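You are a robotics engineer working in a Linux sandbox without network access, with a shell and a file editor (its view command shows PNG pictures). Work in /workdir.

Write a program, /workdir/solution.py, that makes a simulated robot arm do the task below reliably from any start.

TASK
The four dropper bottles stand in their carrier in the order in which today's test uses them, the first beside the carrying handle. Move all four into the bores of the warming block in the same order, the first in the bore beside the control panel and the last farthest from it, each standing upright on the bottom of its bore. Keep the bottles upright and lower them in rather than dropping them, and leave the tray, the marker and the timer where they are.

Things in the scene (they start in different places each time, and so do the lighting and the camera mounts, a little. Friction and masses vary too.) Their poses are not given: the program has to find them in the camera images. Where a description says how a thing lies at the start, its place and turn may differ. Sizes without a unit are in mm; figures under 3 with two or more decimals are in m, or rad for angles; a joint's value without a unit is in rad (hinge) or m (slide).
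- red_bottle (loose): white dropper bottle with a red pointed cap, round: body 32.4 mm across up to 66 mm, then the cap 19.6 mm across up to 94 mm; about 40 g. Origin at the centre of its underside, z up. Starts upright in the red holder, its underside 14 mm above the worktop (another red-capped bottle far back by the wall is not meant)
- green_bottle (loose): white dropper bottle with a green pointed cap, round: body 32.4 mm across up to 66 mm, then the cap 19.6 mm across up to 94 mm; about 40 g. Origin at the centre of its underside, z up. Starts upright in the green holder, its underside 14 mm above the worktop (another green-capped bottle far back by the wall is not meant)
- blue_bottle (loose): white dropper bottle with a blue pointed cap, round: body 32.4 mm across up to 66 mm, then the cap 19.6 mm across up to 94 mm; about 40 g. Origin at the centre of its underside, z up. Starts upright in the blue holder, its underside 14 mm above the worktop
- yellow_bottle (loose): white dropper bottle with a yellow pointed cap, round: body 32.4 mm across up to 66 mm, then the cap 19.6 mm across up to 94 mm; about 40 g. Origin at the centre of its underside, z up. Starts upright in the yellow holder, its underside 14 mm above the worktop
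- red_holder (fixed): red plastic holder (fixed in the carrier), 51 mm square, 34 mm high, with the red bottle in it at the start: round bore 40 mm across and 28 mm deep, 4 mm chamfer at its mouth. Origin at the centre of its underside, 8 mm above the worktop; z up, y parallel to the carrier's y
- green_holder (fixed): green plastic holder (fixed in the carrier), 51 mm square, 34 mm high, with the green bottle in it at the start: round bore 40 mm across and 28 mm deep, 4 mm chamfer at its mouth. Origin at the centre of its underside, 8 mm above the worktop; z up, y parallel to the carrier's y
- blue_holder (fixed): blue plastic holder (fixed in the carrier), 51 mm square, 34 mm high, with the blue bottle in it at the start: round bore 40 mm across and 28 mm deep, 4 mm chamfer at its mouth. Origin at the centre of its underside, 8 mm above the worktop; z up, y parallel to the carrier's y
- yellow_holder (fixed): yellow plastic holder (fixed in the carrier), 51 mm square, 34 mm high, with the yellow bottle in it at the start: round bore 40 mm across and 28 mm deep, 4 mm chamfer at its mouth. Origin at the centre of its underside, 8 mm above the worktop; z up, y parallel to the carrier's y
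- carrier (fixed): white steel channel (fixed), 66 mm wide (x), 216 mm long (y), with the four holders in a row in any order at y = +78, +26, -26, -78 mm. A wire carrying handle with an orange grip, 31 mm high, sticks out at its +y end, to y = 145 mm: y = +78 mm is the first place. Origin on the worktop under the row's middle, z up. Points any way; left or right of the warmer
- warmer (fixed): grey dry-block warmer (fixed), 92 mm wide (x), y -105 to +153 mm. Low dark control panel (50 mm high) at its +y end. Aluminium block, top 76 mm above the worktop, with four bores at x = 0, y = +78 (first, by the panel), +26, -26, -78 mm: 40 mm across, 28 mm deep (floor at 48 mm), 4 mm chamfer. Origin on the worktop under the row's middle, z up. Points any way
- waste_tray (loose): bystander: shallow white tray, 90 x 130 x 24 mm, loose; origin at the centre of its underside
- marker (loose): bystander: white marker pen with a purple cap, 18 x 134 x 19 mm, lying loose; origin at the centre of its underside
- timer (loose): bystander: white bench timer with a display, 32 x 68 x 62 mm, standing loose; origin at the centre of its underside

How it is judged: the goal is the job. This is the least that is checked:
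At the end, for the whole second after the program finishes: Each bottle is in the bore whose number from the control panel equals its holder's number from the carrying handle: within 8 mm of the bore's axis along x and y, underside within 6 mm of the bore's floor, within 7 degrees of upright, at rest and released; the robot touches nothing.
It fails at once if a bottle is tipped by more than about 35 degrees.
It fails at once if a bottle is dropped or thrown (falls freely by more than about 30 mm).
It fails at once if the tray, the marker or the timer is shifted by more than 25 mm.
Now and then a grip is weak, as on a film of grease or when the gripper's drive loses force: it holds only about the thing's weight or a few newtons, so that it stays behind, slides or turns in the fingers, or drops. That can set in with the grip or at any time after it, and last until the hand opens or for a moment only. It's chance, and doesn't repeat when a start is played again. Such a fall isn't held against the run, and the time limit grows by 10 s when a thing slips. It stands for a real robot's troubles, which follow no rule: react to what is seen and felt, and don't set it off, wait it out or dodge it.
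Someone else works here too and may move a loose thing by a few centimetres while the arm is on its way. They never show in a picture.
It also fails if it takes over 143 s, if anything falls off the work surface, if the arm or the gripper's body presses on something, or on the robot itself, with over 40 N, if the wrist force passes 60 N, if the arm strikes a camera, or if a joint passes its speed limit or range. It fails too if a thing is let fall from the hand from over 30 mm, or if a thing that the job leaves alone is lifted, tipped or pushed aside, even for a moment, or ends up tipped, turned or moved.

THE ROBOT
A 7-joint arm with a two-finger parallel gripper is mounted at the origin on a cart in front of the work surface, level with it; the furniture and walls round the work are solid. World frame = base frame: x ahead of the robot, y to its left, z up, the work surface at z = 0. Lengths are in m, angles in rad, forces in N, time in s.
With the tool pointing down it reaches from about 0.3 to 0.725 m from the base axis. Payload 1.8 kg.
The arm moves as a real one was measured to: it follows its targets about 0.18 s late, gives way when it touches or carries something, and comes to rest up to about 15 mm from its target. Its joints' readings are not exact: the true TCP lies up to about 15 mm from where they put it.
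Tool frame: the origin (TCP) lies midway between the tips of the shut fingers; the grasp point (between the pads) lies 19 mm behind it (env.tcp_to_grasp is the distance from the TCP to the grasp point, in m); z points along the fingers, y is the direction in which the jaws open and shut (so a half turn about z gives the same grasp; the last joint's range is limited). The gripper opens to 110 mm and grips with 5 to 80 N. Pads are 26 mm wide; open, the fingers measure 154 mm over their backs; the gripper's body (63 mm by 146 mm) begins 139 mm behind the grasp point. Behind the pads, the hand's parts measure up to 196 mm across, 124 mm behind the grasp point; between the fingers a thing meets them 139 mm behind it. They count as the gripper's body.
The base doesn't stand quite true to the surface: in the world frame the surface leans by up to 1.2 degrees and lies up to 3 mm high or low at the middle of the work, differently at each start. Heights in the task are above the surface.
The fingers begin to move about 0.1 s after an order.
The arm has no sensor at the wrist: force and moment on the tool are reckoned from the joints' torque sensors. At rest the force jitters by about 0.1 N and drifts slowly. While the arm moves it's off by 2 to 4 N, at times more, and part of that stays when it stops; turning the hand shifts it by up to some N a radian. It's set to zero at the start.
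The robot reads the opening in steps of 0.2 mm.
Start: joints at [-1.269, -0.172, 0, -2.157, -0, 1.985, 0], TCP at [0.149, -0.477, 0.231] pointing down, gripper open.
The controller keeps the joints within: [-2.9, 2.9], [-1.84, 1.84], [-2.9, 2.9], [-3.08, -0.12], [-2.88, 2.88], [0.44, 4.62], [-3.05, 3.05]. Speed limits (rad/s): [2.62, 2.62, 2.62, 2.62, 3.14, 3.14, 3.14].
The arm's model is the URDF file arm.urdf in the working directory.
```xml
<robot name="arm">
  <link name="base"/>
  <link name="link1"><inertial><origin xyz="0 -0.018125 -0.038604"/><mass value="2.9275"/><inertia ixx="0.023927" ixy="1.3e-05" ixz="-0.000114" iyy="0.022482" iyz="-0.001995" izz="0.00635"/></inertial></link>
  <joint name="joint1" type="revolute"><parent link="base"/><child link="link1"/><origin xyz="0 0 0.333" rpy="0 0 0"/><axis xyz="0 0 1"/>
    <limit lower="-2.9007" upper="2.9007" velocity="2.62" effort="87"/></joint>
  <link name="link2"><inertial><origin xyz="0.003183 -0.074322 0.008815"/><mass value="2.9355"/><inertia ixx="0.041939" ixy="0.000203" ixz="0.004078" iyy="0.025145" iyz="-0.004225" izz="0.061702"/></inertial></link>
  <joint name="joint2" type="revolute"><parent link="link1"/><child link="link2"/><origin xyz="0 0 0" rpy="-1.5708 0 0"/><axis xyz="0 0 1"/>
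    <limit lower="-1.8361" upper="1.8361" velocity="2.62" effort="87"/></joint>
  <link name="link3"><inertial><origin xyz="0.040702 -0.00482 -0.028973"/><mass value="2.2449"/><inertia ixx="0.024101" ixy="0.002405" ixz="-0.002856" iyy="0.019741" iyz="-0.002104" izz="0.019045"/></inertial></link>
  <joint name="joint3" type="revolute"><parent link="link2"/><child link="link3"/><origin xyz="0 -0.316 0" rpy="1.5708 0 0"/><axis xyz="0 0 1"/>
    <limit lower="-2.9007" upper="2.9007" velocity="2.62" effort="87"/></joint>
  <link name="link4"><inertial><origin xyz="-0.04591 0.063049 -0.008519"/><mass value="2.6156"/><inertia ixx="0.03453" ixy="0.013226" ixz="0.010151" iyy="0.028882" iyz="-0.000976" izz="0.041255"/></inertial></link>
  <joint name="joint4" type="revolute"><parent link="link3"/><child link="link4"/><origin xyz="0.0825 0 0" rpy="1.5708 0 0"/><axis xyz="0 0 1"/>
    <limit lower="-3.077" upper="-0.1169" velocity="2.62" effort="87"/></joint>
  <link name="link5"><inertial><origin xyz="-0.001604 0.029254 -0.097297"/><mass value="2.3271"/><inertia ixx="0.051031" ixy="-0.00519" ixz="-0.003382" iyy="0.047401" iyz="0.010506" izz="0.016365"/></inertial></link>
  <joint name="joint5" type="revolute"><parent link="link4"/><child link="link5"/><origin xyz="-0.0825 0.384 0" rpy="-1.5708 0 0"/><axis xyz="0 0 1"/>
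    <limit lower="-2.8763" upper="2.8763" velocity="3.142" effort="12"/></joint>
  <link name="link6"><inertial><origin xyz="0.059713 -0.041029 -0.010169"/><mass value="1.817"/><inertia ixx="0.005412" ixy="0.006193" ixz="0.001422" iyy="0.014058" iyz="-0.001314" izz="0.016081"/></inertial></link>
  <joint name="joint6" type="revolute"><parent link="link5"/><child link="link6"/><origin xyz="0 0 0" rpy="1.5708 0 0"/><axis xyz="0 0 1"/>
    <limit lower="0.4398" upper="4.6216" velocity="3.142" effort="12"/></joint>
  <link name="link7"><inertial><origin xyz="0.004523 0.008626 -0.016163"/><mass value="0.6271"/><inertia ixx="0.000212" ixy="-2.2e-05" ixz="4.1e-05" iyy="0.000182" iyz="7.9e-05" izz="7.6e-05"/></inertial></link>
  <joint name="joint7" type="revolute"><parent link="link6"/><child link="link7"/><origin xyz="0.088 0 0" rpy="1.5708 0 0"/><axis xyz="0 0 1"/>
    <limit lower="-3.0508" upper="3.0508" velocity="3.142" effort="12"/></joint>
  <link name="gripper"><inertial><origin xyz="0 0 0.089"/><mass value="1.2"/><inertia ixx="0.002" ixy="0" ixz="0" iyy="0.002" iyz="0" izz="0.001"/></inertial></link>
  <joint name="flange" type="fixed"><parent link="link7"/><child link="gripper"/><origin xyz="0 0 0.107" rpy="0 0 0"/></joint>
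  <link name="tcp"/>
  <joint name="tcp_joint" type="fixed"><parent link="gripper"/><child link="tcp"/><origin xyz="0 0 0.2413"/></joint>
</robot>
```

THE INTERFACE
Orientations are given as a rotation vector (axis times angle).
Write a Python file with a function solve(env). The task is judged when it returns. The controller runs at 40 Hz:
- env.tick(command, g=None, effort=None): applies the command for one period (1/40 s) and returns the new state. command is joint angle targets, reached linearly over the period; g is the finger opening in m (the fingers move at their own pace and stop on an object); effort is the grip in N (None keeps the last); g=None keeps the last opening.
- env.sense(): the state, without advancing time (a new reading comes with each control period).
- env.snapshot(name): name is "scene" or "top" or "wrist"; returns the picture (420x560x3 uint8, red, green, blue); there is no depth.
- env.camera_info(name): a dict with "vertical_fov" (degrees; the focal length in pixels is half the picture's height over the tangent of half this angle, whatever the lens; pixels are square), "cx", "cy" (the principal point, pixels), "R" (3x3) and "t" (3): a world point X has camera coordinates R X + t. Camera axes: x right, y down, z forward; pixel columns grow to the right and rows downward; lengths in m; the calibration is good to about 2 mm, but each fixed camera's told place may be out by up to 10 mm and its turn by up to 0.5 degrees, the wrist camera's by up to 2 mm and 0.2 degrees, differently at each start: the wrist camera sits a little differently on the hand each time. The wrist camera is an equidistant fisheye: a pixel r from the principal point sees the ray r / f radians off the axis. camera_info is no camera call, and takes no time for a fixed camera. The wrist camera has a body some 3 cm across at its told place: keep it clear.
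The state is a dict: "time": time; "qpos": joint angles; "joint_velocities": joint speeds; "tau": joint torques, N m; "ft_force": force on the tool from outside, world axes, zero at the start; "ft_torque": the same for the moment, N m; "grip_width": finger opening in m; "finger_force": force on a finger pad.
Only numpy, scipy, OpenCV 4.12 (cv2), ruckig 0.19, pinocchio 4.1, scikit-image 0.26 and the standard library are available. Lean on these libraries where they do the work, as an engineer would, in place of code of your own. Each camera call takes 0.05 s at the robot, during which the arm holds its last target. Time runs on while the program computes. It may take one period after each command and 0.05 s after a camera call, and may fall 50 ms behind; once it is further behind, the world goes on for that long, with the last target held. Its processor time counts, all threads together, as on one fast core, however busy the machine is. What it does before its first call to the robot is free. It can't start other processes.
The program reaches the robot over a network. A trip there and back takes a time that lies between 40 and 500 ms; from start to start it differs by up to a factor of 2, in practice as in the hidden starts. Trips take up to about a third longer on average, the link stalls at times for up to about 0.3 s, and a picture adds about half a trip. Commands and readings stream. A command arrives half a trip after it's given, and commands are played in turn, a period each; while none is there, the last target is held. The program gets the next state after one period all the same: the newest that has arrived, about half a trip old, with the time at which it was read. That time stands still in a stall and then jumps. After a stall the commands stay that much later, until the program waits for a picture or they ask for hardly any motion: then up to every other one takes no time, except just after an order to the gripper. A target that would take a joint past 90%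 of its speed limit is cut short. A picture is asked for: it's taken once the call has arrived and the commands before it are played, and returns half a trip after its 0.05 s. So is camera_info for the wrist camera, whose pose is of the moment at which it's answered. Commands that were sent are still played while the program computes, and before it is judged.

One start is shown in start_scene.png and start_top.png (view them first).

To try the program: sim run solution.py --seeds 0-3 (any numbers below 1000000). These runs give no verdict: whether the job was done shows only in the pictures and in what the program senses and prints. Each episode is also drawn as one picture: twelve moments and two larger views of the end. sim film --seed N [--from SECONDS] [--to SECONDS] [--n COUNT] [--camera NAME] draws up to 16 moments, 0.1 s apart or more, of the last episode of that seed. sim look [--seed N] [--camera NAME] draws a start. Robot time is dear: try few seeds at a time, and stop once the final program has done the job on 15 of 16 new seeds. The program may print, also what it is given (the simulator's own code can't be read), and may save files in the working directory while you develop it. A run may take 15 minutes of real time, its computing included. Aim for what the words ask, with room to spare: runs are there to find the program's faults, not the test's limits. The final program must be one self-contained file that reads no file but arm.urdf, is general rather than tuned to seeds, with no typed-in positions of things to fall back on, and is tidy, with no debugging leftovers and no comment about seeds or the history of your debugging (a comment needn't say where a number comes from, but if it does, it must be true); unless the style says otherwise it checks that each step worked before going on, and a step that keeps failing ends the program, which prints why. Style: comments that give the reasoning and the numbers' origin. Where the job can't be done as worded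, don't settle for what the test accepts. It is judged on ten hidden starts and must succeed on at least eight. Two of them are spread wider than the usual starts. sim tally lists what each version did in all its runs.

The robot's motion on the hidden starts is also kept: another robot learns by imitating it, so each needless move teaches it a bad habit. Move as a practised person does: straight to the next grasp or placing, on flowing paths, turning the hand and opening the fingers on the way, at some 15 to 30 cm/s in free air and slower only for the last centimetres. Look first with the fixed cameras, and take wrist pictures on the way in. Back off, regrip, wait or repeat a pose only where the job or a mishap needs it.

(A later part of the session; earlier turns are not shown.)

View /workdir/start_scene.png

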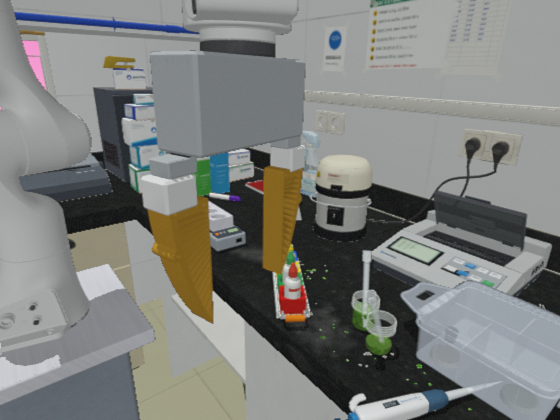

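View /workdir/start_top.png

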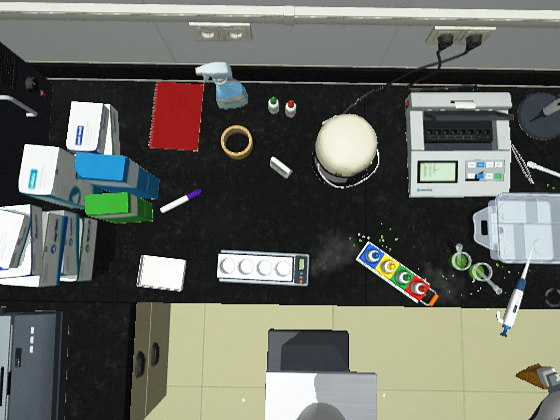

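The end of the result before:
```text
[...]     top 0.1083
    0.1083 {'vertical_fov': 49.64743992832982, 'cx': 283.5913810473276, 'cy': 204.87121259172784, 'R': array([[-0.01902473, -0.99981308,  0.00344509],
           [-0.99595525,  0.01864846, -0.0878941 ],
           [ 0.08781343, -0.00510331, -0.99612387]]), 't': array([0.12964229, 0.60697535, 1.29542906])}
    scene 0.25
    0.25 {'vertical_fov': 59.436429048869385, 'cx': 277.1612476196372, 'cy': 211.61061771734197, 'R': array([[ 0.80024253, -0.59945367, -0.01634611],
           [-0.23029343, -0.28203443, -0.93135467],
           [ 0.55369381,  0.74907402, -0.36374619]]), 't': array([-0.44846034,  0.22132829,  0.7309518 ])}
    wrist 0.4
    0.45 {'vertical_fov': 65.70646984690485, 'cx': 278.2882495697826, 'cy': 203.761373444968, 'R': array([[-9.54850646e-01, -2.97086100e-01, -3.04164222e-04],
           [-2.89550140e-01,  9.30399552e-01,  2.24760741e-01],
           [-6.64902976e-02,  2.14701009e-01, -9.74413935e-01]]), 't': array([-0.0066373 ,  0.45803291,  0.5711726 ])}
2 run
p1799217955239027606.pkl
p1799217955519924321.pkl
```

```bash
cd /workdir; cat > a.py <<'E'
import pickle,glob,numpy as np,pinocchio as pin,cv2
np.set_printoptions(precision=5,suppress=True)
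m=pin.buildModelFromUrdf('arm.urdf');d=m.createData();f=m.getFrameId('tcp')
for p in sorted(glob.glob('d/p*.pkl')):
    D=pickle.load(open(p,'rb'))
    pin.framesForwardKinematics(m,d,D['s']['qpos']);T=d.oMf[f]
    print(T)
    for n in ['top','scene','wrist']:
        i=D[n+'_i'];c=-i['R'].T@i['t'];print(n,c)
    print(T.rotation.T@(c-T.translation),T.rotation.T@i['R'].T)
cv2.imwrite('m.png',cv2.resize(D['top'][150:320,200:470,::-1],None,fx=5,fy=5,interpolation=cv2.INTER_CUBIC))
E
python a.py
```

View /workdir/m.png

View /workdir/pics/look_10.png

```text
  R =
    0.297229    -0.954806   0.00063683
   -0.954804     -0.29723  -0.00203025
  0.00212778 -4.59642e-06    -0.999998
  p =   0.14877 -0.477864  0.232173

top [0.47664 0.11758 1.35146]
scene [-0.02022 -0.77904  0.44756]
wrist [ 0.16426 -0.55076  0.4536 ]
[ 0.07468  0.00687 -0.22127] [[-0.00015 -0.97393 -0.22684]
 [ 1.      -0.00008 -0.00033]
 [ 0.0003  -0.22684  0.97393]]
  R =
    0.297242    -0.954802  0.000646113
     -0.9548    -0.297243  -0.00204441
  0.00214405 -9.22507e-06    -0.999998
  p =   0.14877 -0.477868   0.23217

top [0.49323 0.12491 1.34331]
scene [ 0.00512 -0.75395  0.46469]
wrist [ 0.16426 -0.55076  0.45361]
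[ 0.07467  0.00687 -0.22128] [[-0.00016 -0.97393 -0.22685]
 [ 1.      -0.00009 -0.00032]
 [ 0.00029 -0.22685  0.97393]]
```

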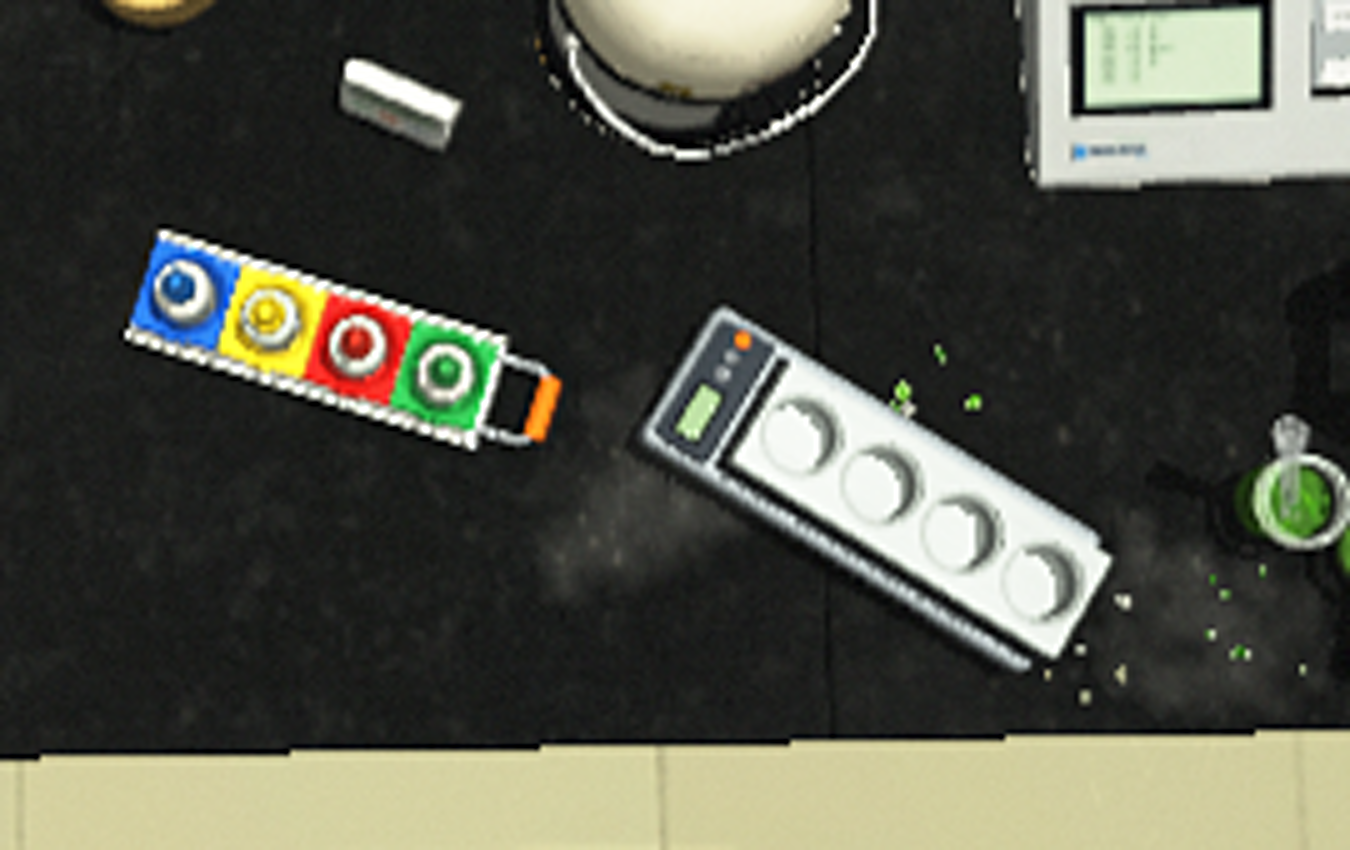

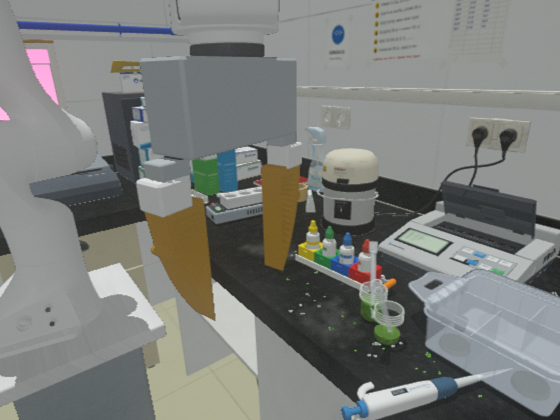

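```bash
cd /workdir; mkdir -p tops; for s in $(seq 0 59); do f=$(sim look --seed $s --camera top | cut -d' ' -f2); mv $f tops/$s.png; done
cat > a.py <<'E'
import pickle,glob,numpy as np,cv2
D=pickle.load(open(sorted(glob.glob('d/p*.pkl'))[1],'rb'))
i=D['top_i'];f=210/np.tan(np.radians(i['vertical_fov']/2))
def back(u,v,z):
    r=i['R'].T@np.array([(u-i['cx'])/f,(v-i['cy'])/f,1]);c=-i['R'].T@i['t'];return c+r*(z-c[2])/r[2]
a=back(200+800/5,150+435/5,.076);b=back(200+1040/5,150+583/5,.076);print(a,b,np.linalg.norm(a-b))
def patch(a,b,z):
    c=(a+b)/2;ey=(a-b)/np.linalg.norm(a-b);ex=np.cross(ey,[0,0,1])
    X,Y=np.meshgrid(np.arange(-200,200)*.00025*1.6,np.arange(450,-350,-1)*.0004)
    P=c+X[...,None]*ex+Y[...,None]*ey;P=P@i['R'].T+i['t']
    return cv2.remap(D['top'],(f*P[...,0]/P[...,2]+i['cx']).astype('f'),(f*P[...,1]/P[...,2]+i['cy']).astype('f'),cv2.INTER_CUBIC)
p1=patch(a,b,.076)
a=back(200+447/5,150+375/5,.042);b=back(200+185/5,150+292/5,.042);print(a,b,np.linalg.norm(a-b))
cv2.imwrite('m.png',np.hstack([p1,patch(a,b,.042)])[...,::-1])
for n,(u,v) in dict(centri=(342,150),glass=(460,252),gbox=(145,208),edge=(280,303),spray=(220,85)).items(): print(n,back(u,v,0),back(u,v,.15))
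E
python a.py
python - <<'E'
import cv2,numpy as np
ims=[cv2.imread(f'/workdir/tops/{s}.png')[130:320,130:520] for s in range(8,48)]
cv2.imwrite('/workdir/m2.png',np.vstack([np.hstack(ims[i:i+5]) for i in range(0,40,5)]))
E
```

View /workdir/m.png

View /workdir/m2.png

```text
[ 0.51110312 -0.09275639  0.076     ] [ 0.42676503 -0.22308536  0.076     ] 0.15523709528925778
[0.54972396 0.10269762 0.042     ] [0.60027386 0.25234389 0.042     ] 0.1579534609408351
centri [ 0.77379824 -0.06053799  0.        ] [ 0.74246882 -0.03983006  0.15      ]
glass [ 0.46249509 -0.39917614  0.        ] [ 0.46592716 -0.34065438  0.15      ]
gbox [0.61003178 0.52912718 0.        ] [0.59698925 0.48399049 0.15      ]
edge [0.32476553 0.13395676 0.        ] [0.34357709 0.13294654 0.15      ]
spray [0.98100014 0.30433937 0.        ] [0.92653365 0.28430348 0.15      ]
```

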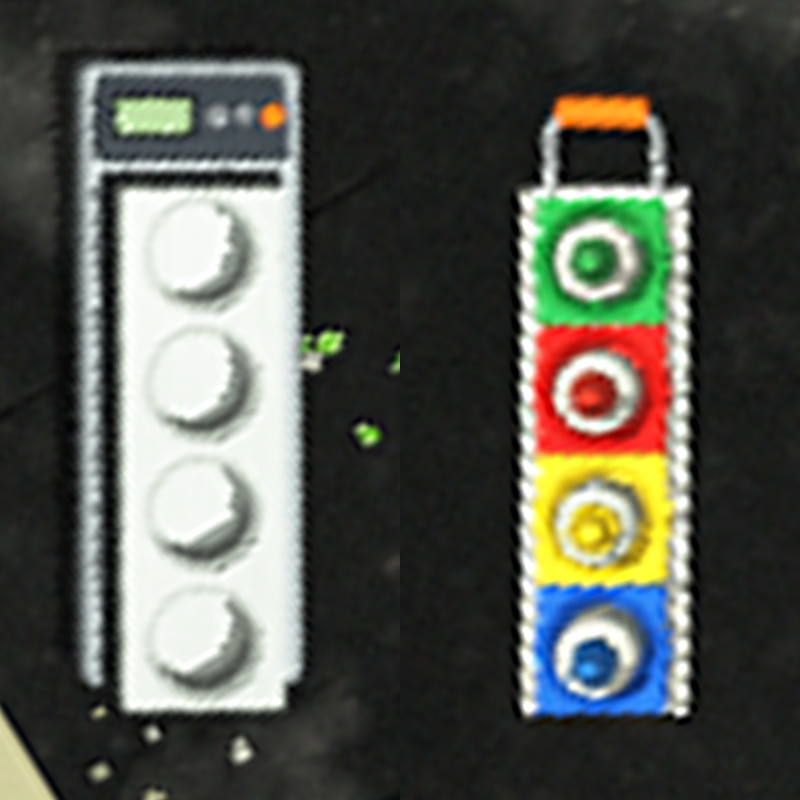

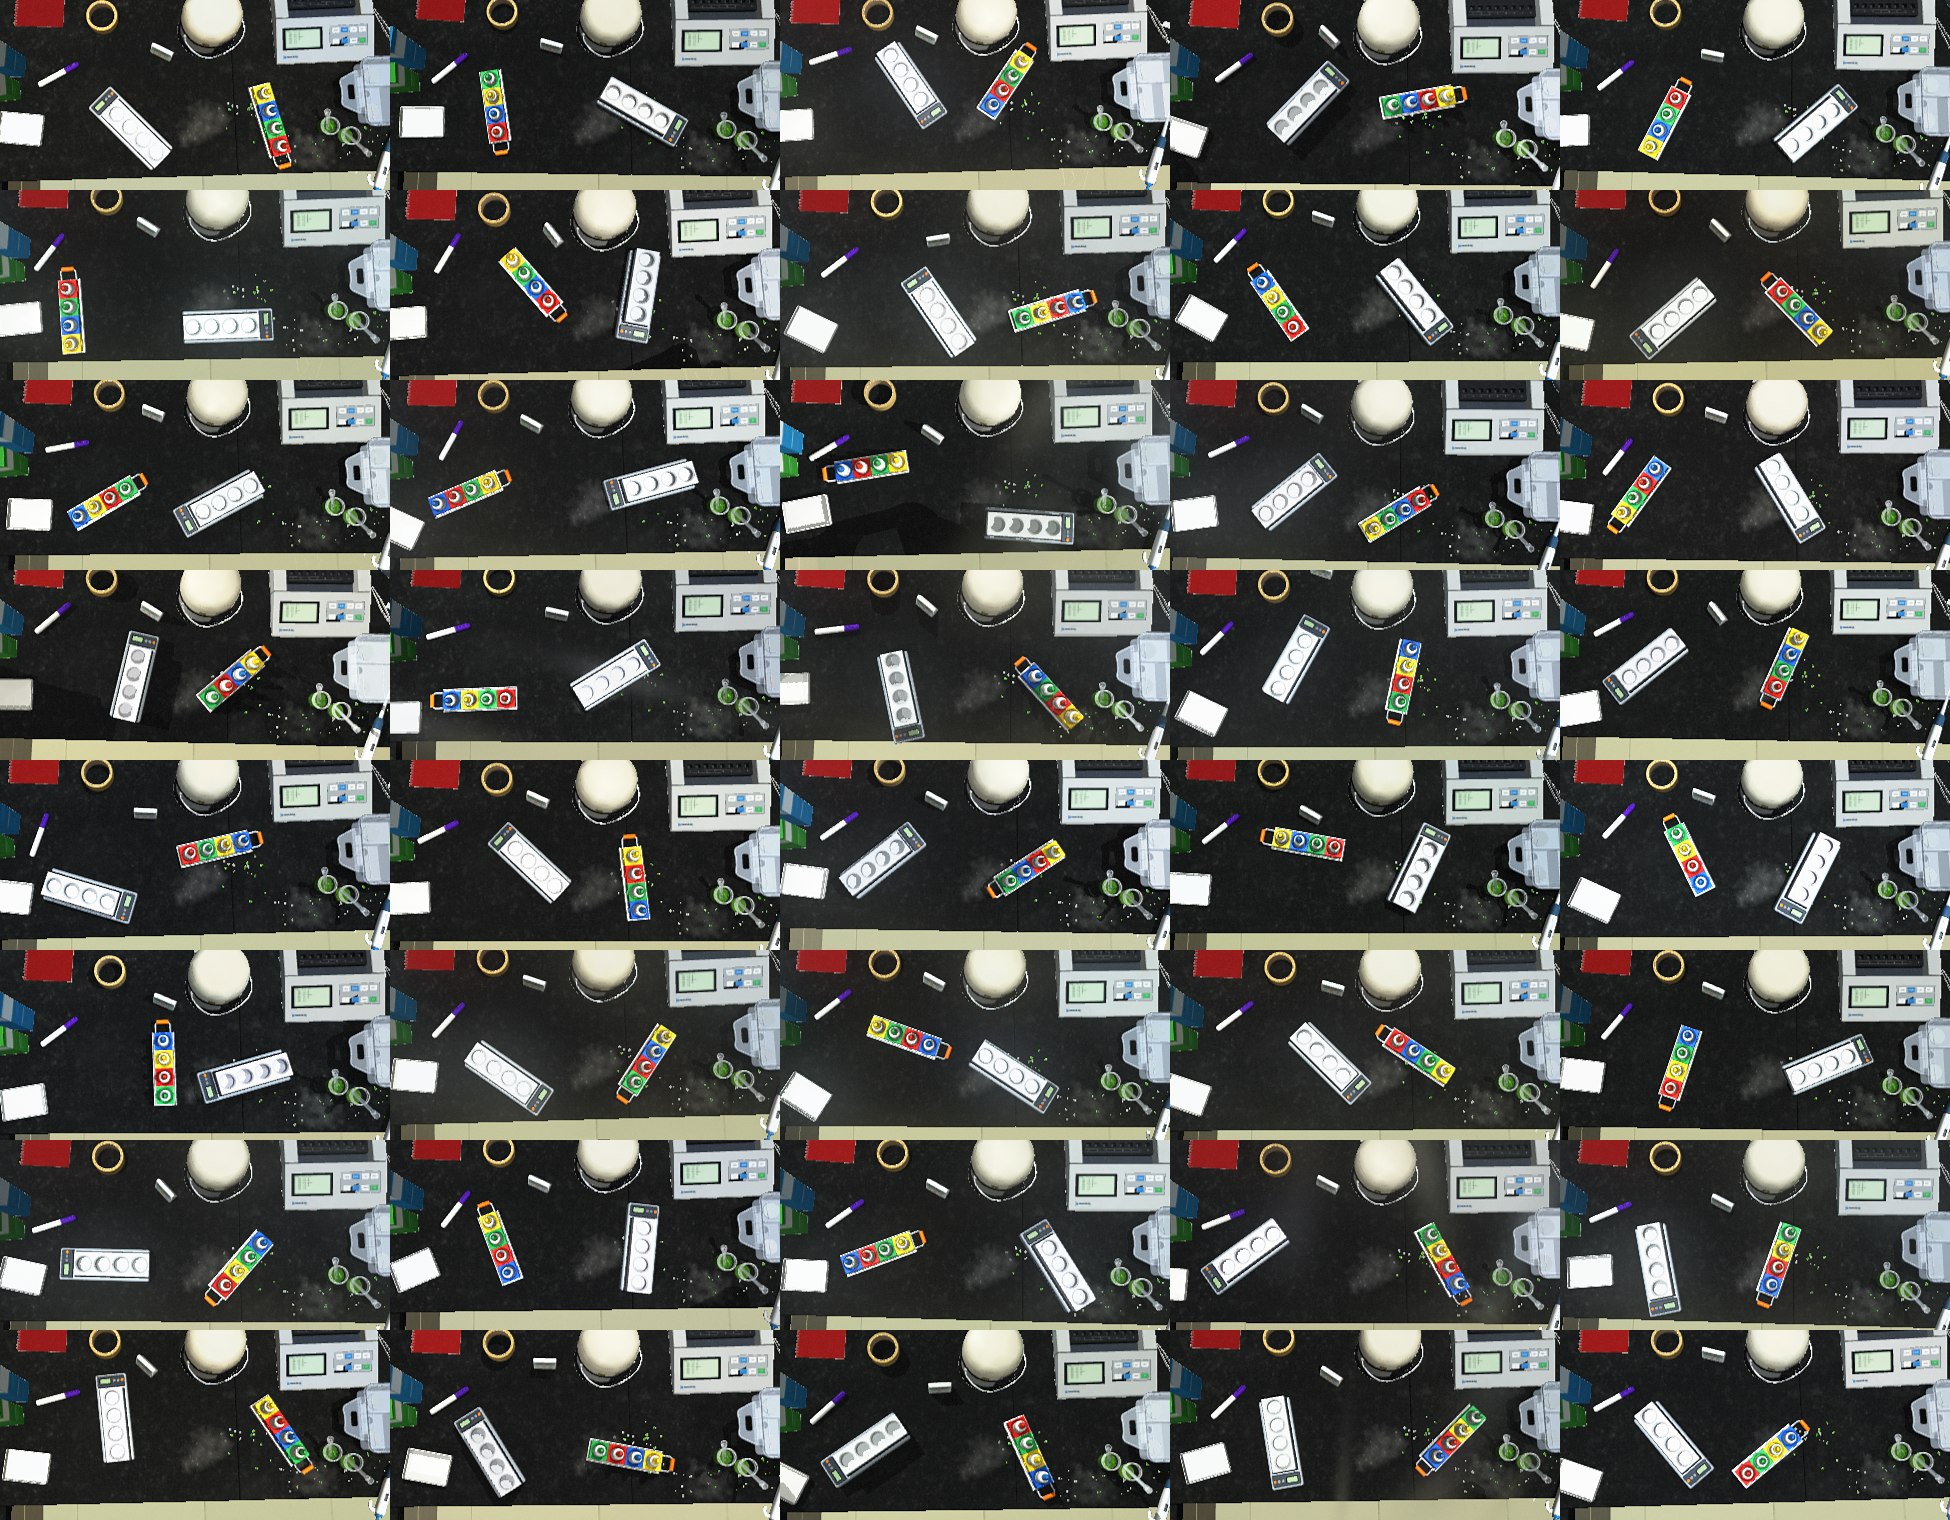

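```bash
cd /workdir; cat > top.py <<'E'
import numpy as np, cv2
from scipy.spatial.transform import Rotation
PLACES=np.array([.078,.026,-.026,-.078])
HUES={'red':0,'yellow':27,'green':67,'blue':110}
def rz(a): return Rotation.from_rotvec([0,0,a]).as_matrix()
class View:
    def __init__(s,img,info,fisheye=False):
        s.img=img; s.f=img.shape[0]/2/np.tan(np.radians(info['vertical_fov'])/2); s.c=np.array([info['cx'],info['cy']]); s.R=np.array(info['R']); s.t=np.array(info['t']); s.fisheye=fisheye
    def project(s,P):
        p=P@s.R.T+s.t
        r=np.maximum(np.hypot(p[...,0],p[...,1]),1e-9)
        k=np.arctan2(r,p[...,2])/r if s.fisheye else 1/p[...,2]
        return s.c+s.f*p[...,:2]*k[...,None]
    def sample(s,P,img=None):
        uv=s.project(P).astype(np.float32)
        return cv2.remap(s.img if img is None else img,uv[...,0],uv[...,1],cv2.INTER_LINEAR)
CELL=.004
def plan(view,z):
    xs=np.arange(.12,.92,CELL); ys=np.arange(-.68,.68,CELL)
    X,Y=np.meshgrid(xs,ys,indexing='ij')
    P=np.dstack([X,Y,np.full_like(X,z)])
    return view.sample(P),P
def match(img,P,rects,turn):
    n=44; g=np.arange(-n,n+1)*CELL; X,Y=np.meshgrid(g,g,indexing='ij'); best=(-1,)
    for a in np.radians(np.arange(0,turn,4)):
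        x=X*np.cos(a)+Y*np.sin(a); y=-X*np.sin(a)+Y*np.cos(a)
        T=np.zeros(X.shape,np.float32); M=np.zeros(X.shape,bool)
        for x0,x1,y0,y1,v in rects:
            m=(x>=x0)&(x<=x1)&(y>=y0)&(y<=y1); T[m]=v; M|=m
        T[M]-=T[M].mean(); T/=np.abs(T).sum()/2
        _,s,_,(j,i)=cv2.minMaxLoc(cv2.matchTemplate(img,T,cv2.TM_CCORR))
        if s>best[0]: best=(s,P[i+n,j+n],a)
    return best
def hue_mask(rgb,h,tol=9):
    hsv=cv2.cvtColor(rgb,cv2.COLOR_RGB2HSV).astype(int)
    return (np.abs((hsv[...,0]-h+90)%180-90)<=tol)&(hsv[...,1]>110)&(hsv[...,2]>50)
def patch(view,c,a,x0,x1,y0,y1,z):
    X,Y=np.meshgrid(np.arange(x0,x1,.002),np.arange(y0,y1,.002))
    return view.sample(np.dstack([X,Y,np.full_like(X,z)])@rz(a).T+[c[0],c[1],0])
def carrier(view):
    im,P=plan(view,.042)
    col=sum(hue_mask(im,h) for h in HUES.values()).astype(np.float32)
    s,c,a=match(col,P,[(-.045,.045,-.122,.122,0),(-.026,.026,-.104,.104,1)],180)
    o=[hue_mask(patch(view,c,b,-.03,.03,.124,.156,.028),14,7).sum() for b in (a,a+np.pi)]
    if o[1]>o[0]: a+=np.pi
    sh=np.array([[hue_mask(patch(view,c,a,-.024,.024,y-.022,y+.022,.042),h).mean() for h in HUES.values()] for y in PLACES])
    return s,c,a,o,sh
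def warmer(view):
    im,P=plan(view,.070)
    g=np.minimum(im.min(axis=2)/150,1).astype(np.float32)
    return match(g,P,[(-.066,.066,-.125,.170,0),(-.046,.046,-.105,.153,.55),(-.038,.038,.11,.148,.3),(-.033,.033,-.104,.104,1)],360)
if __name__=='__main__':
    import pickle,glob,time
    D=pickle.load(open(sorted(glob.glob('d/p*.pkl'))[1],'rb')); out=[]
    for s in range(60):
        v=View(cv2.imread(f'tops/{s}.png')[...,::-1].copy(),D['top_i']); t=time.process_time()
        cs,c,a,o,sh=carrier(v); ws,w,b=warmer(v)
        print(s,round(cs,2),c.round(2),o,sh.argmax(1),sh.max(1).min().round(2),np.sort(sh)[:,-2].max().round(2),round(ws,2),w.round(2),round(time.process_time()-t,2))
        out.append(np.hstack([patch(v,c,a,-.05,.05,-.13,.17,.042),patch(v,w,b,-.06,.06,-.13,.17,.076)]))
    cv2.imwrite('m.png',np.vstack([np.hstack(out[i:i+12]) for i in range(0,60,12)])[...,::-1])
E
python top.py
```

View /workdir/m.png

```text
0 0.55 [ 0.51 -0.23  0.04] [np.int64(0), np.int64(151)] [0 3 2 1] 0.49 0.0 0.74 [0.59 0.22 0.07] 0.32
1 0.66 [0.58 0.18 0.04] [np.int64(153), np.int64(0)] [2 0 1 3] 0.59 0.0 0.68 [ 0.47 -0.16  0.07] 0.3
2 0.57 [ 0.52 -0.24  0.04] [np.int64(0), np.int64(157)] [3 0 1 2] 0.53 0.0 0.75 [0.57 0.14 0.07] 0.29
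3 0.64 [0.54 0.23 0.04] [np.int64(148), np.int64(0)] [0 1 2 3] 0.61 0.0 0.7 [ 0.5  -0.11  0.07] 0.27
4 0.6 [ 0.42 -0.06  0.04] [np.int64(0), np.int64(150)] [1 3 2 0] 0.61 0.0 0.71 [0.44 0.31 0.07] 0.27
5 0.62 [0.52 0.25 0.04] [np.int64(0), np.int64(144)] [3 1 2 0] 0.64 0.0 0.69 [ 0.52 -0.02  0.07] 0.28
6 0.59 [ 0.48 -0.15  0.04] [np.int64(0), np.int64(145)] [0 2 1 3] 0.57 0.0 0.68 [0.53 0.2  0.07] 0.28
7 0.63 [0.53 0.19 0.04] [np.int64(0), np.int64(157)] [2 1 0 3] 0.62 0.0 0.67 [ 0.51 -0.13  0.07] 0.31
8 0.5 [ 0.47 -0.22  0.04] [np.int64(159), np.int64(0)] [0 2 3 1] 0.56 0.0 0.74 [0.44 0.17 0.07] 0.29
9 0.6 [0.52 0.26 0.04] [np.int64(151), np.int64(0)] [0 3 1 2] 0.55 0.0 0.72 [ 0.51 -0.14  0.07] 0.29
10 0.59 [ 0.58 -0.09  0.04] [np.int64(0), np.int64(157)] [1 2 0 3] 0.52 0.0 0.65 [0.6  0.2  0.07] 0.29
11 0.61 [ 0.53 -0.15  0.04] [np.int64(0), np.int64(145)] [1 0 3 2] 0.56 0.0 0.77 [0.52 0.18 0.07] 0.28
12 0.62 [0.48 0.26 0.04] [np.int64(0), np.int64(152)] [0 2 3 1] 0.65 0.0 0.71 [ 0.46 -0.15  0.07] 0.27
13 0.57 [0.47 0.36 0.04] [np.int64(0), np.int64(155)] [0 2 3 1] 0.55 0.0 0.65 [ 0.43 -0.06  0.07] 0.27
14 0.62 [0.56 0.16 0.04] [np.int64(158), np.int64(0)] [0 3 2 1] 0.59 0.0 0.66 [ 0.54 -0.15  0.07] 0.27
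15 0.56 [ 0.47 -0.21  0.04] [np.int64(0), np.int64(146)] [3 0 1 2] 0.54 0.0 0.62 [0.46 0.1  0.07] 0.26
16 0.67 [0.5  0.25 0.04] [np.int64(0), np.int64(140)] [3 1 2 0] 0.62 0.0 0.68 [ 0.52 -0.12  0.07] 0.25
17 0.59 [ 0.47 -0.12  0.04] [np.int64(0), np.int64(156)] [0 2 3 1] 0.54 0.0 0.67 [0.47 0.22 0.07] 0.26
18 0.62 [0.48 0.26 0.04] [np.int64(0), np.int64(144)] [2 0 1 3] 0.6 0.0 0.74 [ 0.48 -0.08  0.07] 0.27
19 0.59 [0.5  0.35 0.04] [np.int64(0), np.int64(140)] [1 2 0 3] 0.52 0.0 0.71 [ 0.53 -0.2   0.07] 0.27
20 0.62 [0.58 0.3  0.04] [np.int64(149), np.int64(0)] [3 0 2 1] 0.56 0.0 0.6 [ 0.4  -0.13  0.07] 0.27
21 0.59 [ 0.44 -0.08  0.04] [np.int64(0), np.int64(150)] [0 3 2 1] 0.59 0.0 0.65 [0.49 0.22 0.07] 0.28
22 0.62 [0.51 0.33 0.04] [np.int64(117), np.int64(0)] [1 2 0 3] 0.6 0.0 0.67 [ 0.5  -0.08  0.07] 0.3
23 0.61 [ 0.5  -0.1   0.04] [np.int64(0), np.int64(150)] [1 3 0 2] 0.58 0.0 0.79 [0.5  0.18 0.07] 0.31
24 0.64 [0.46 0.31 0.04] [np.int64(118), np.int64(0)] [3 1 2 0] 0.58 0.0 0.68 [ 0.51 -0.06  0.07] 0.29
25 0.53 [ 0.46 -0.22  0.04] [np.int64(0), np.int64(148)] [3 2 0 1] 0.52 0.0 0.66 [0.48 0.22 0.07] 0.3
26 0.59 [ 0.52 -0.11  0.04] [np.int64(150), np.int64(0)] [2 0 1 3] 0.59 0.0 0.69 [0.55 0.21 0.07] 0.29
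27 0.64 [ 0.56 -0.09  0.04] [np.int64(146), np.int64(0)] [0 2 3 1] 0.58 0.0 0.72 [0.56 0.3  0.07] 0.28
28 0.63 [ 0.57 -0.06  0.04] [np.int64(0), np.int64(142)] [3 1 2 0] 0.59 0.0 0.75 [0.45 0.33 0.07] 0.33
29 0.61 [ 0.47 -0.14  0.04] [np.int64(0), np.int64(153)] [1 0 2 3] 0.56 0.0 0.77 [0.52 0.14 0.07] 0.37
30 0.6 [ 0.51 -0.16  0.04] [np.int64(143), np.int64(0)] [2 3 0 1] 0.56 0.0 0.66 [0.52 0.28 0.07] 0.33
31 0.63 [0.58 0.16 0.04] [np.int64(0), np.int64(147)] [1 3 2 0] 0.6 0.0 0.68 [ 0.49 -0.14  0.07] 0.28
32 0.64 [0.54 0.19 0.04] [np.int64(0), np.int64(106)] [2 1 0 3] 0.61 0.0 0.66 [ 0.5  -0.16  0.07] 0.3
33 0.63 [0.49 0.09 0.04] [np.int64(0), np.int64(150)] [3 1 0 2] 0.65 0.0 0.73 [ 0.46 -0.16  0.07] 0.3
34 0.58 [ 0.51 -0.18  0.04] [np.int64(157), np.int64(0)] [2 0 3 1] 0.53 0.0 0.61 [0.48 0.24 0.07] 0.3
35 0.64 [0.58 0.21 0.04] [np.int64(142), np.int64(0)] [3 0 2 1] 0.52 0.0 0.61 [ 0.47 -0.09  0.07] 0.31
36 0.61 [ 0.51 -0.16  0.04] [np.int64(0), np.int64(147)] [0 3 2 1] 0.56 0.0 0.66 [0.52 0.12 0.07] 0.31
37 0.67 [0.51 0.22 0.04] [np.int64(149), np.int64(0)] [0 1 2 3] 0.55 0.03 0.74 [ 0.48 -0.18  0.07] 0.29
38 0.62 [ 0.46 -0.13  0.04] [np.int64(163), np.int64(0)] [0 1 2 3] 0.55 0.0 0.66 [0.47 0.24 0.07] 0.28
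39 0.61 [0.52 0.25 0.04] [np.int64(0), np.int64(150)] [1 2 0 3] 0.61 0.0 0.7 [ 0.49 -0.15  0.07] 0.3
40 0.61 [0.5  0.28 0.04] [np.int64(0), np.int64(144)] [1 2 0 3] 0.57 0.0 0.59 [ 0.44 -0.24  0.07] 0.29
41 0.52 [ 0.47 -0.22  0.04] [np.int64(149), np.int64(0)] [3 0 1 2] 0.5 0.0 0.69 [0.51 0.32 0.07] 0.28
42 0.61 [ 0.48 -0.07  0.04] [np.int64(150), np.int64(0)] [3 0 1 2] 0.55 0.0 0.61 [0.48 0.28 0.07] 0.29
43 0.53 [ 0.53 -0.24  0.04] [np.int64(151), np.int64(0)] [2 3 0 1] 0.53 0.0 0.75 [0.55 0.23 0.07] 0.29
44 0.62 [ 0.46 -0.11  0.04] [np.int64(146), np.int64(0)] [1 3 0 2] 0.56 0.0 0.76 [0.46 0.26 0.07] 0.29
45 0.59 [ 0.47 -0.15  0.04] [np.int64(147), np.int64(0)] [3 1 2 0] 0.57 0.0 0.75 [0.5  0.3  0.07] 0.28
46 0.55 [ 0.51 -0.25  0.04] [np.int64(138), np.int64(0)] [3 0 1 2] 0.47 0.0 0.75 [0.53 0.25 0.07] 0.31
47 0.63 [ 0.46 -0.04  0.04] [np.int64(0), np.int64(149)] [3 1 2 0] 0.59 0.0 0.75 [0.52 0.25 0.07] 0.28
48 0.56 [ 0.49 -0.2   0.04] [np.int64(152), np.int64(0)] [3 1 2 0] 0.55 0.0 0.78 [0.47 0.15 0.07] 0.32
49 0.56 [ 0.47 -0.2   0.04] [np.int64(152), np.int64(0)] [2 3 0 1] 0.55 0.0 0.66 [0.59 0.11 0.07] 0.34
50 0.62 [ 0.45 -0.04  0.04] [np.int64(139), np.int64(0)] [2 0 3 1] 0.54 0.0 0.75 [0.48 0.23 0.07] 0.35
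51 0.59 [0.47 0.3  0.04] [np.int64(0), np.int64(148)] [2 0 1 3] 0.54 0.0 0.64 [ 0.48 -0.14  0.07] 0.34
52 0.61 [0.5  0.3  0.04] [np.int64(0), np.int64(144)] [0 1 3 2] 0.53 0.0 0.75 [ 0.4  -0.04  0.07] 0.31
53 0.63 [0.51 0.2  0.04] [np.int64(145), np.int64(0)] [1 3 2 0] 0.59 0.0 0.7 [ 0.47 -0.14  0.07] 0.36
54 0.61 [0.59 0.29 0.04] [np.int64(132), np.int64(0)] [1 2 0 3] 0.58 0.0 0.59 [ 0.48 -0.08  0.07] 0.32
55 0.63 [0.45 0.27 0.04] [np.int64(0), np.int64(150)] [2 3 0 1] 0.62 0.0 0.72 [ 0.46 -0.09  0.07] 0.33
56 0.6 [ 0.5  -0.07  0.04] [np.int64(148), np.int64(0)] [0 1 3 2] 0.5 0.03 0.76 [0.48 0.33 0.07] 0.31
57 0.61 [ 0.45 -0.1   0.04] [np.int64(0), np.int64(149)] [0 2 1 3] 0.52 0.02 0.76 [0.49 0.13 0.07] 0.3
58 0.6 [0.58 0.27 0.04] [np.int64(0), np.int64(154)] [0 1 2 3] 0.58 0.0 0.62 [ 0.54 -0.07  0.07] 0.3
59 0.65 [0.5  0.25 0.04] [np.int64(0), np.int64(146)] [0 2 1 3] 0.62 0.0 0.7 [ 0.53 -0.06  0.07] 0.3
```

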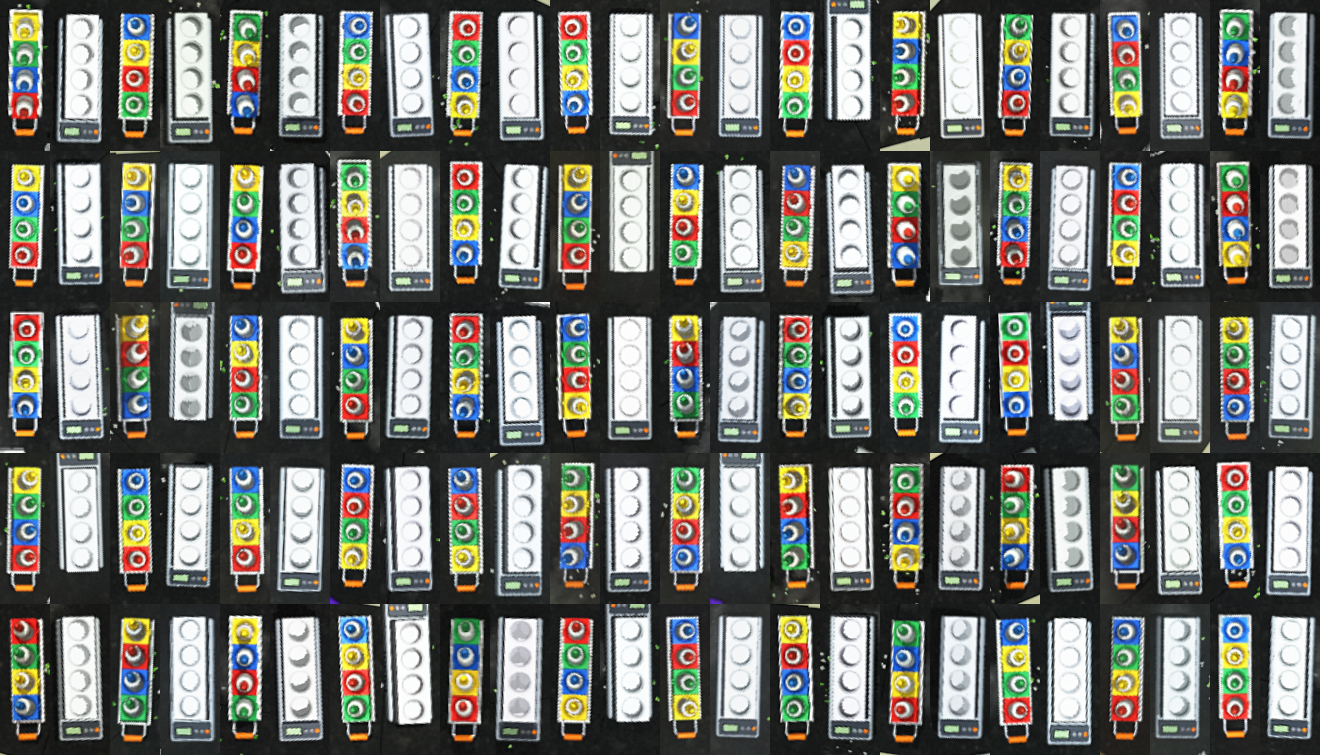

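```bash
cd /workdir; sed '/^if __name__/,$d' top.py > probe2.py; cat >> probe2.py <<'E'
import pinocchio as pin, pickle, time
m=pin.buildModelFromUrdf('arm.urdf');d=m.createData();fid=m.getFrameId('tcp')
def fk(q):
    pin.framesForwardKinematics(m,d,q);T=d.oMf[fid];return T.translation.copy(),T.rotation.copy()
def down(a): return rz(a)@np.diag([1.,-1,-1])
def ik(q,p,R):
    q=q.copy()
    for _ in range(4):
        p0,R0=fk(q);e=np.r_[p-p0,pin.log3(R@R0.T)]
        J=pin.computeFrameJacobian(m,d,q,fid,pin.LOCAL_WORLD_ALIGNED);Ji=np.linalg.pinv(J)
        n=np.zeros(7);n[2]=-.05*q[2]
        q+=Ji@e+n-Ji@J@n
    return q
def solve(env):
    D={'log':[],'pics':[]}
    D['top']=env.snapshot('top');D['top_i']=env.camera_info('top');v=View(D['top'],D['top_i'])
    _,c,a,_,_=carrier(v);_,w,b=warmer(v);D['c']=(c,a);D['w']=(w,b)
    S={'q':env.sense()['qpos'].copy()};S['p'],R=fk(S['q']);S['a']=np.arctan2(R[1,0],R[0,0])
    def tick(g=None):
        s=env.tick(S['q'],g);D['log'].append((S['q'].copy(),s))
    def go(p,a,T,g=None,hold=24,pic=True):
        p0,a0=S['p'],S['a'];n=int(T*40)
        for k in range(1,n+1):
            u=k/n;u=u**3*(10-15*u+6*u*u);S['q']=ik(S['q'],p0+(p-p0)*u,down(a0+(a-a0)*u));tick(g)
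        S['p'],S['a']=p,a
        for k in range(hold):tick()
        if pic:
            im=env.snapshot('wrist');s=env.sense();D['pics'].append((im,env.camera_info('wrist'),s))
    def near(a,p):
        r=np.arctan2(p[1],p[0]);return r+(a+np.pi/2-r+np.pi/2)%np.pi-np.pi/2
    at=lambda c,a,y,z:np.r_[(c+rz(a)@[0,y,0])[:2],z]
    go(at(c,a,.078,.2),near(a,c),2.5,.06)
    go(at(c,a,.078,.13),S['a'],.8)
    go(at(c,a,-.078,.13),S['a'],1.2)
    go(at(w,b,.078,.18),near(b,w),2,.033)
    go(at(w,b,.078,.13),S['a'],.8)
    go(at(w,b,-.078,.13),S['a'],1.2)
    go(at(w,b,-.078,.13)+[.004,0,0],S['a'],.3,pic=False)
    go(at(w,b,-.078,.13)+[.004,0.004,0],S['a'],.3,pic=False)
    go(at(w,b,-.078,.13)+[0,0,0],S['a'],.3,g=0.)
    pickle.dump(D,open('d/f%d.pkl'%time.time_ns(),'wb'))
E
sim run probe2.py --seeds 0-2
cat > a.py <<'E'
import pickle,glob,numpy as np,cv2
ims=[]
for p in sorted(glob.glob('d/f*.pkl')):
    D=pickle.load(open(p,'rb')); ims.append(np.hstack([D['pics'][k][0] for k in (1,2,4,5)]))
cv2.imwrite('m.png',np.vstack(ims)[...,::-1])
E
python a.py; python -c "import matplotlib"
```

View /workdir/m.png

```text
seed 0: ran (18.03 s, 0.09 s of it while the program computed)
  peaks (forces smoothed over 0.04 s; joint_speed as a share of its limit): {'wrist_N': 1.32, 'joint_speed': 0.38}
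seed 1: ran (17.81 s, 0.09 s of it while the program computed)
  peaks (forces smoothed over 0.04 s; joint_speed as a share of its limit): {'wrist_N': 1.44, 'joint_speed': 0.43}
seed 2: ran (18.41 s, 0.07 s of it while the program computed)
  peaks (forces smoothed over 0.04 s; joint_speed as a share of its limit): {'wrist_N': 1.34, 'joint_speed': 0.28}
seed 0 drawn, picture: /workdir/pics/film_5_0.png
seed 1 drawn, picture: /workdir/pics/film_5_1.png
seed 2 drawn, picture: /workdir/pics/film_5_2.png
3 run
Traceback (most recent call last):
  File "<string>", line 1, in <module>
    import matplotlib
ModuleNotFoundError: No module named 'matplotlib'
```

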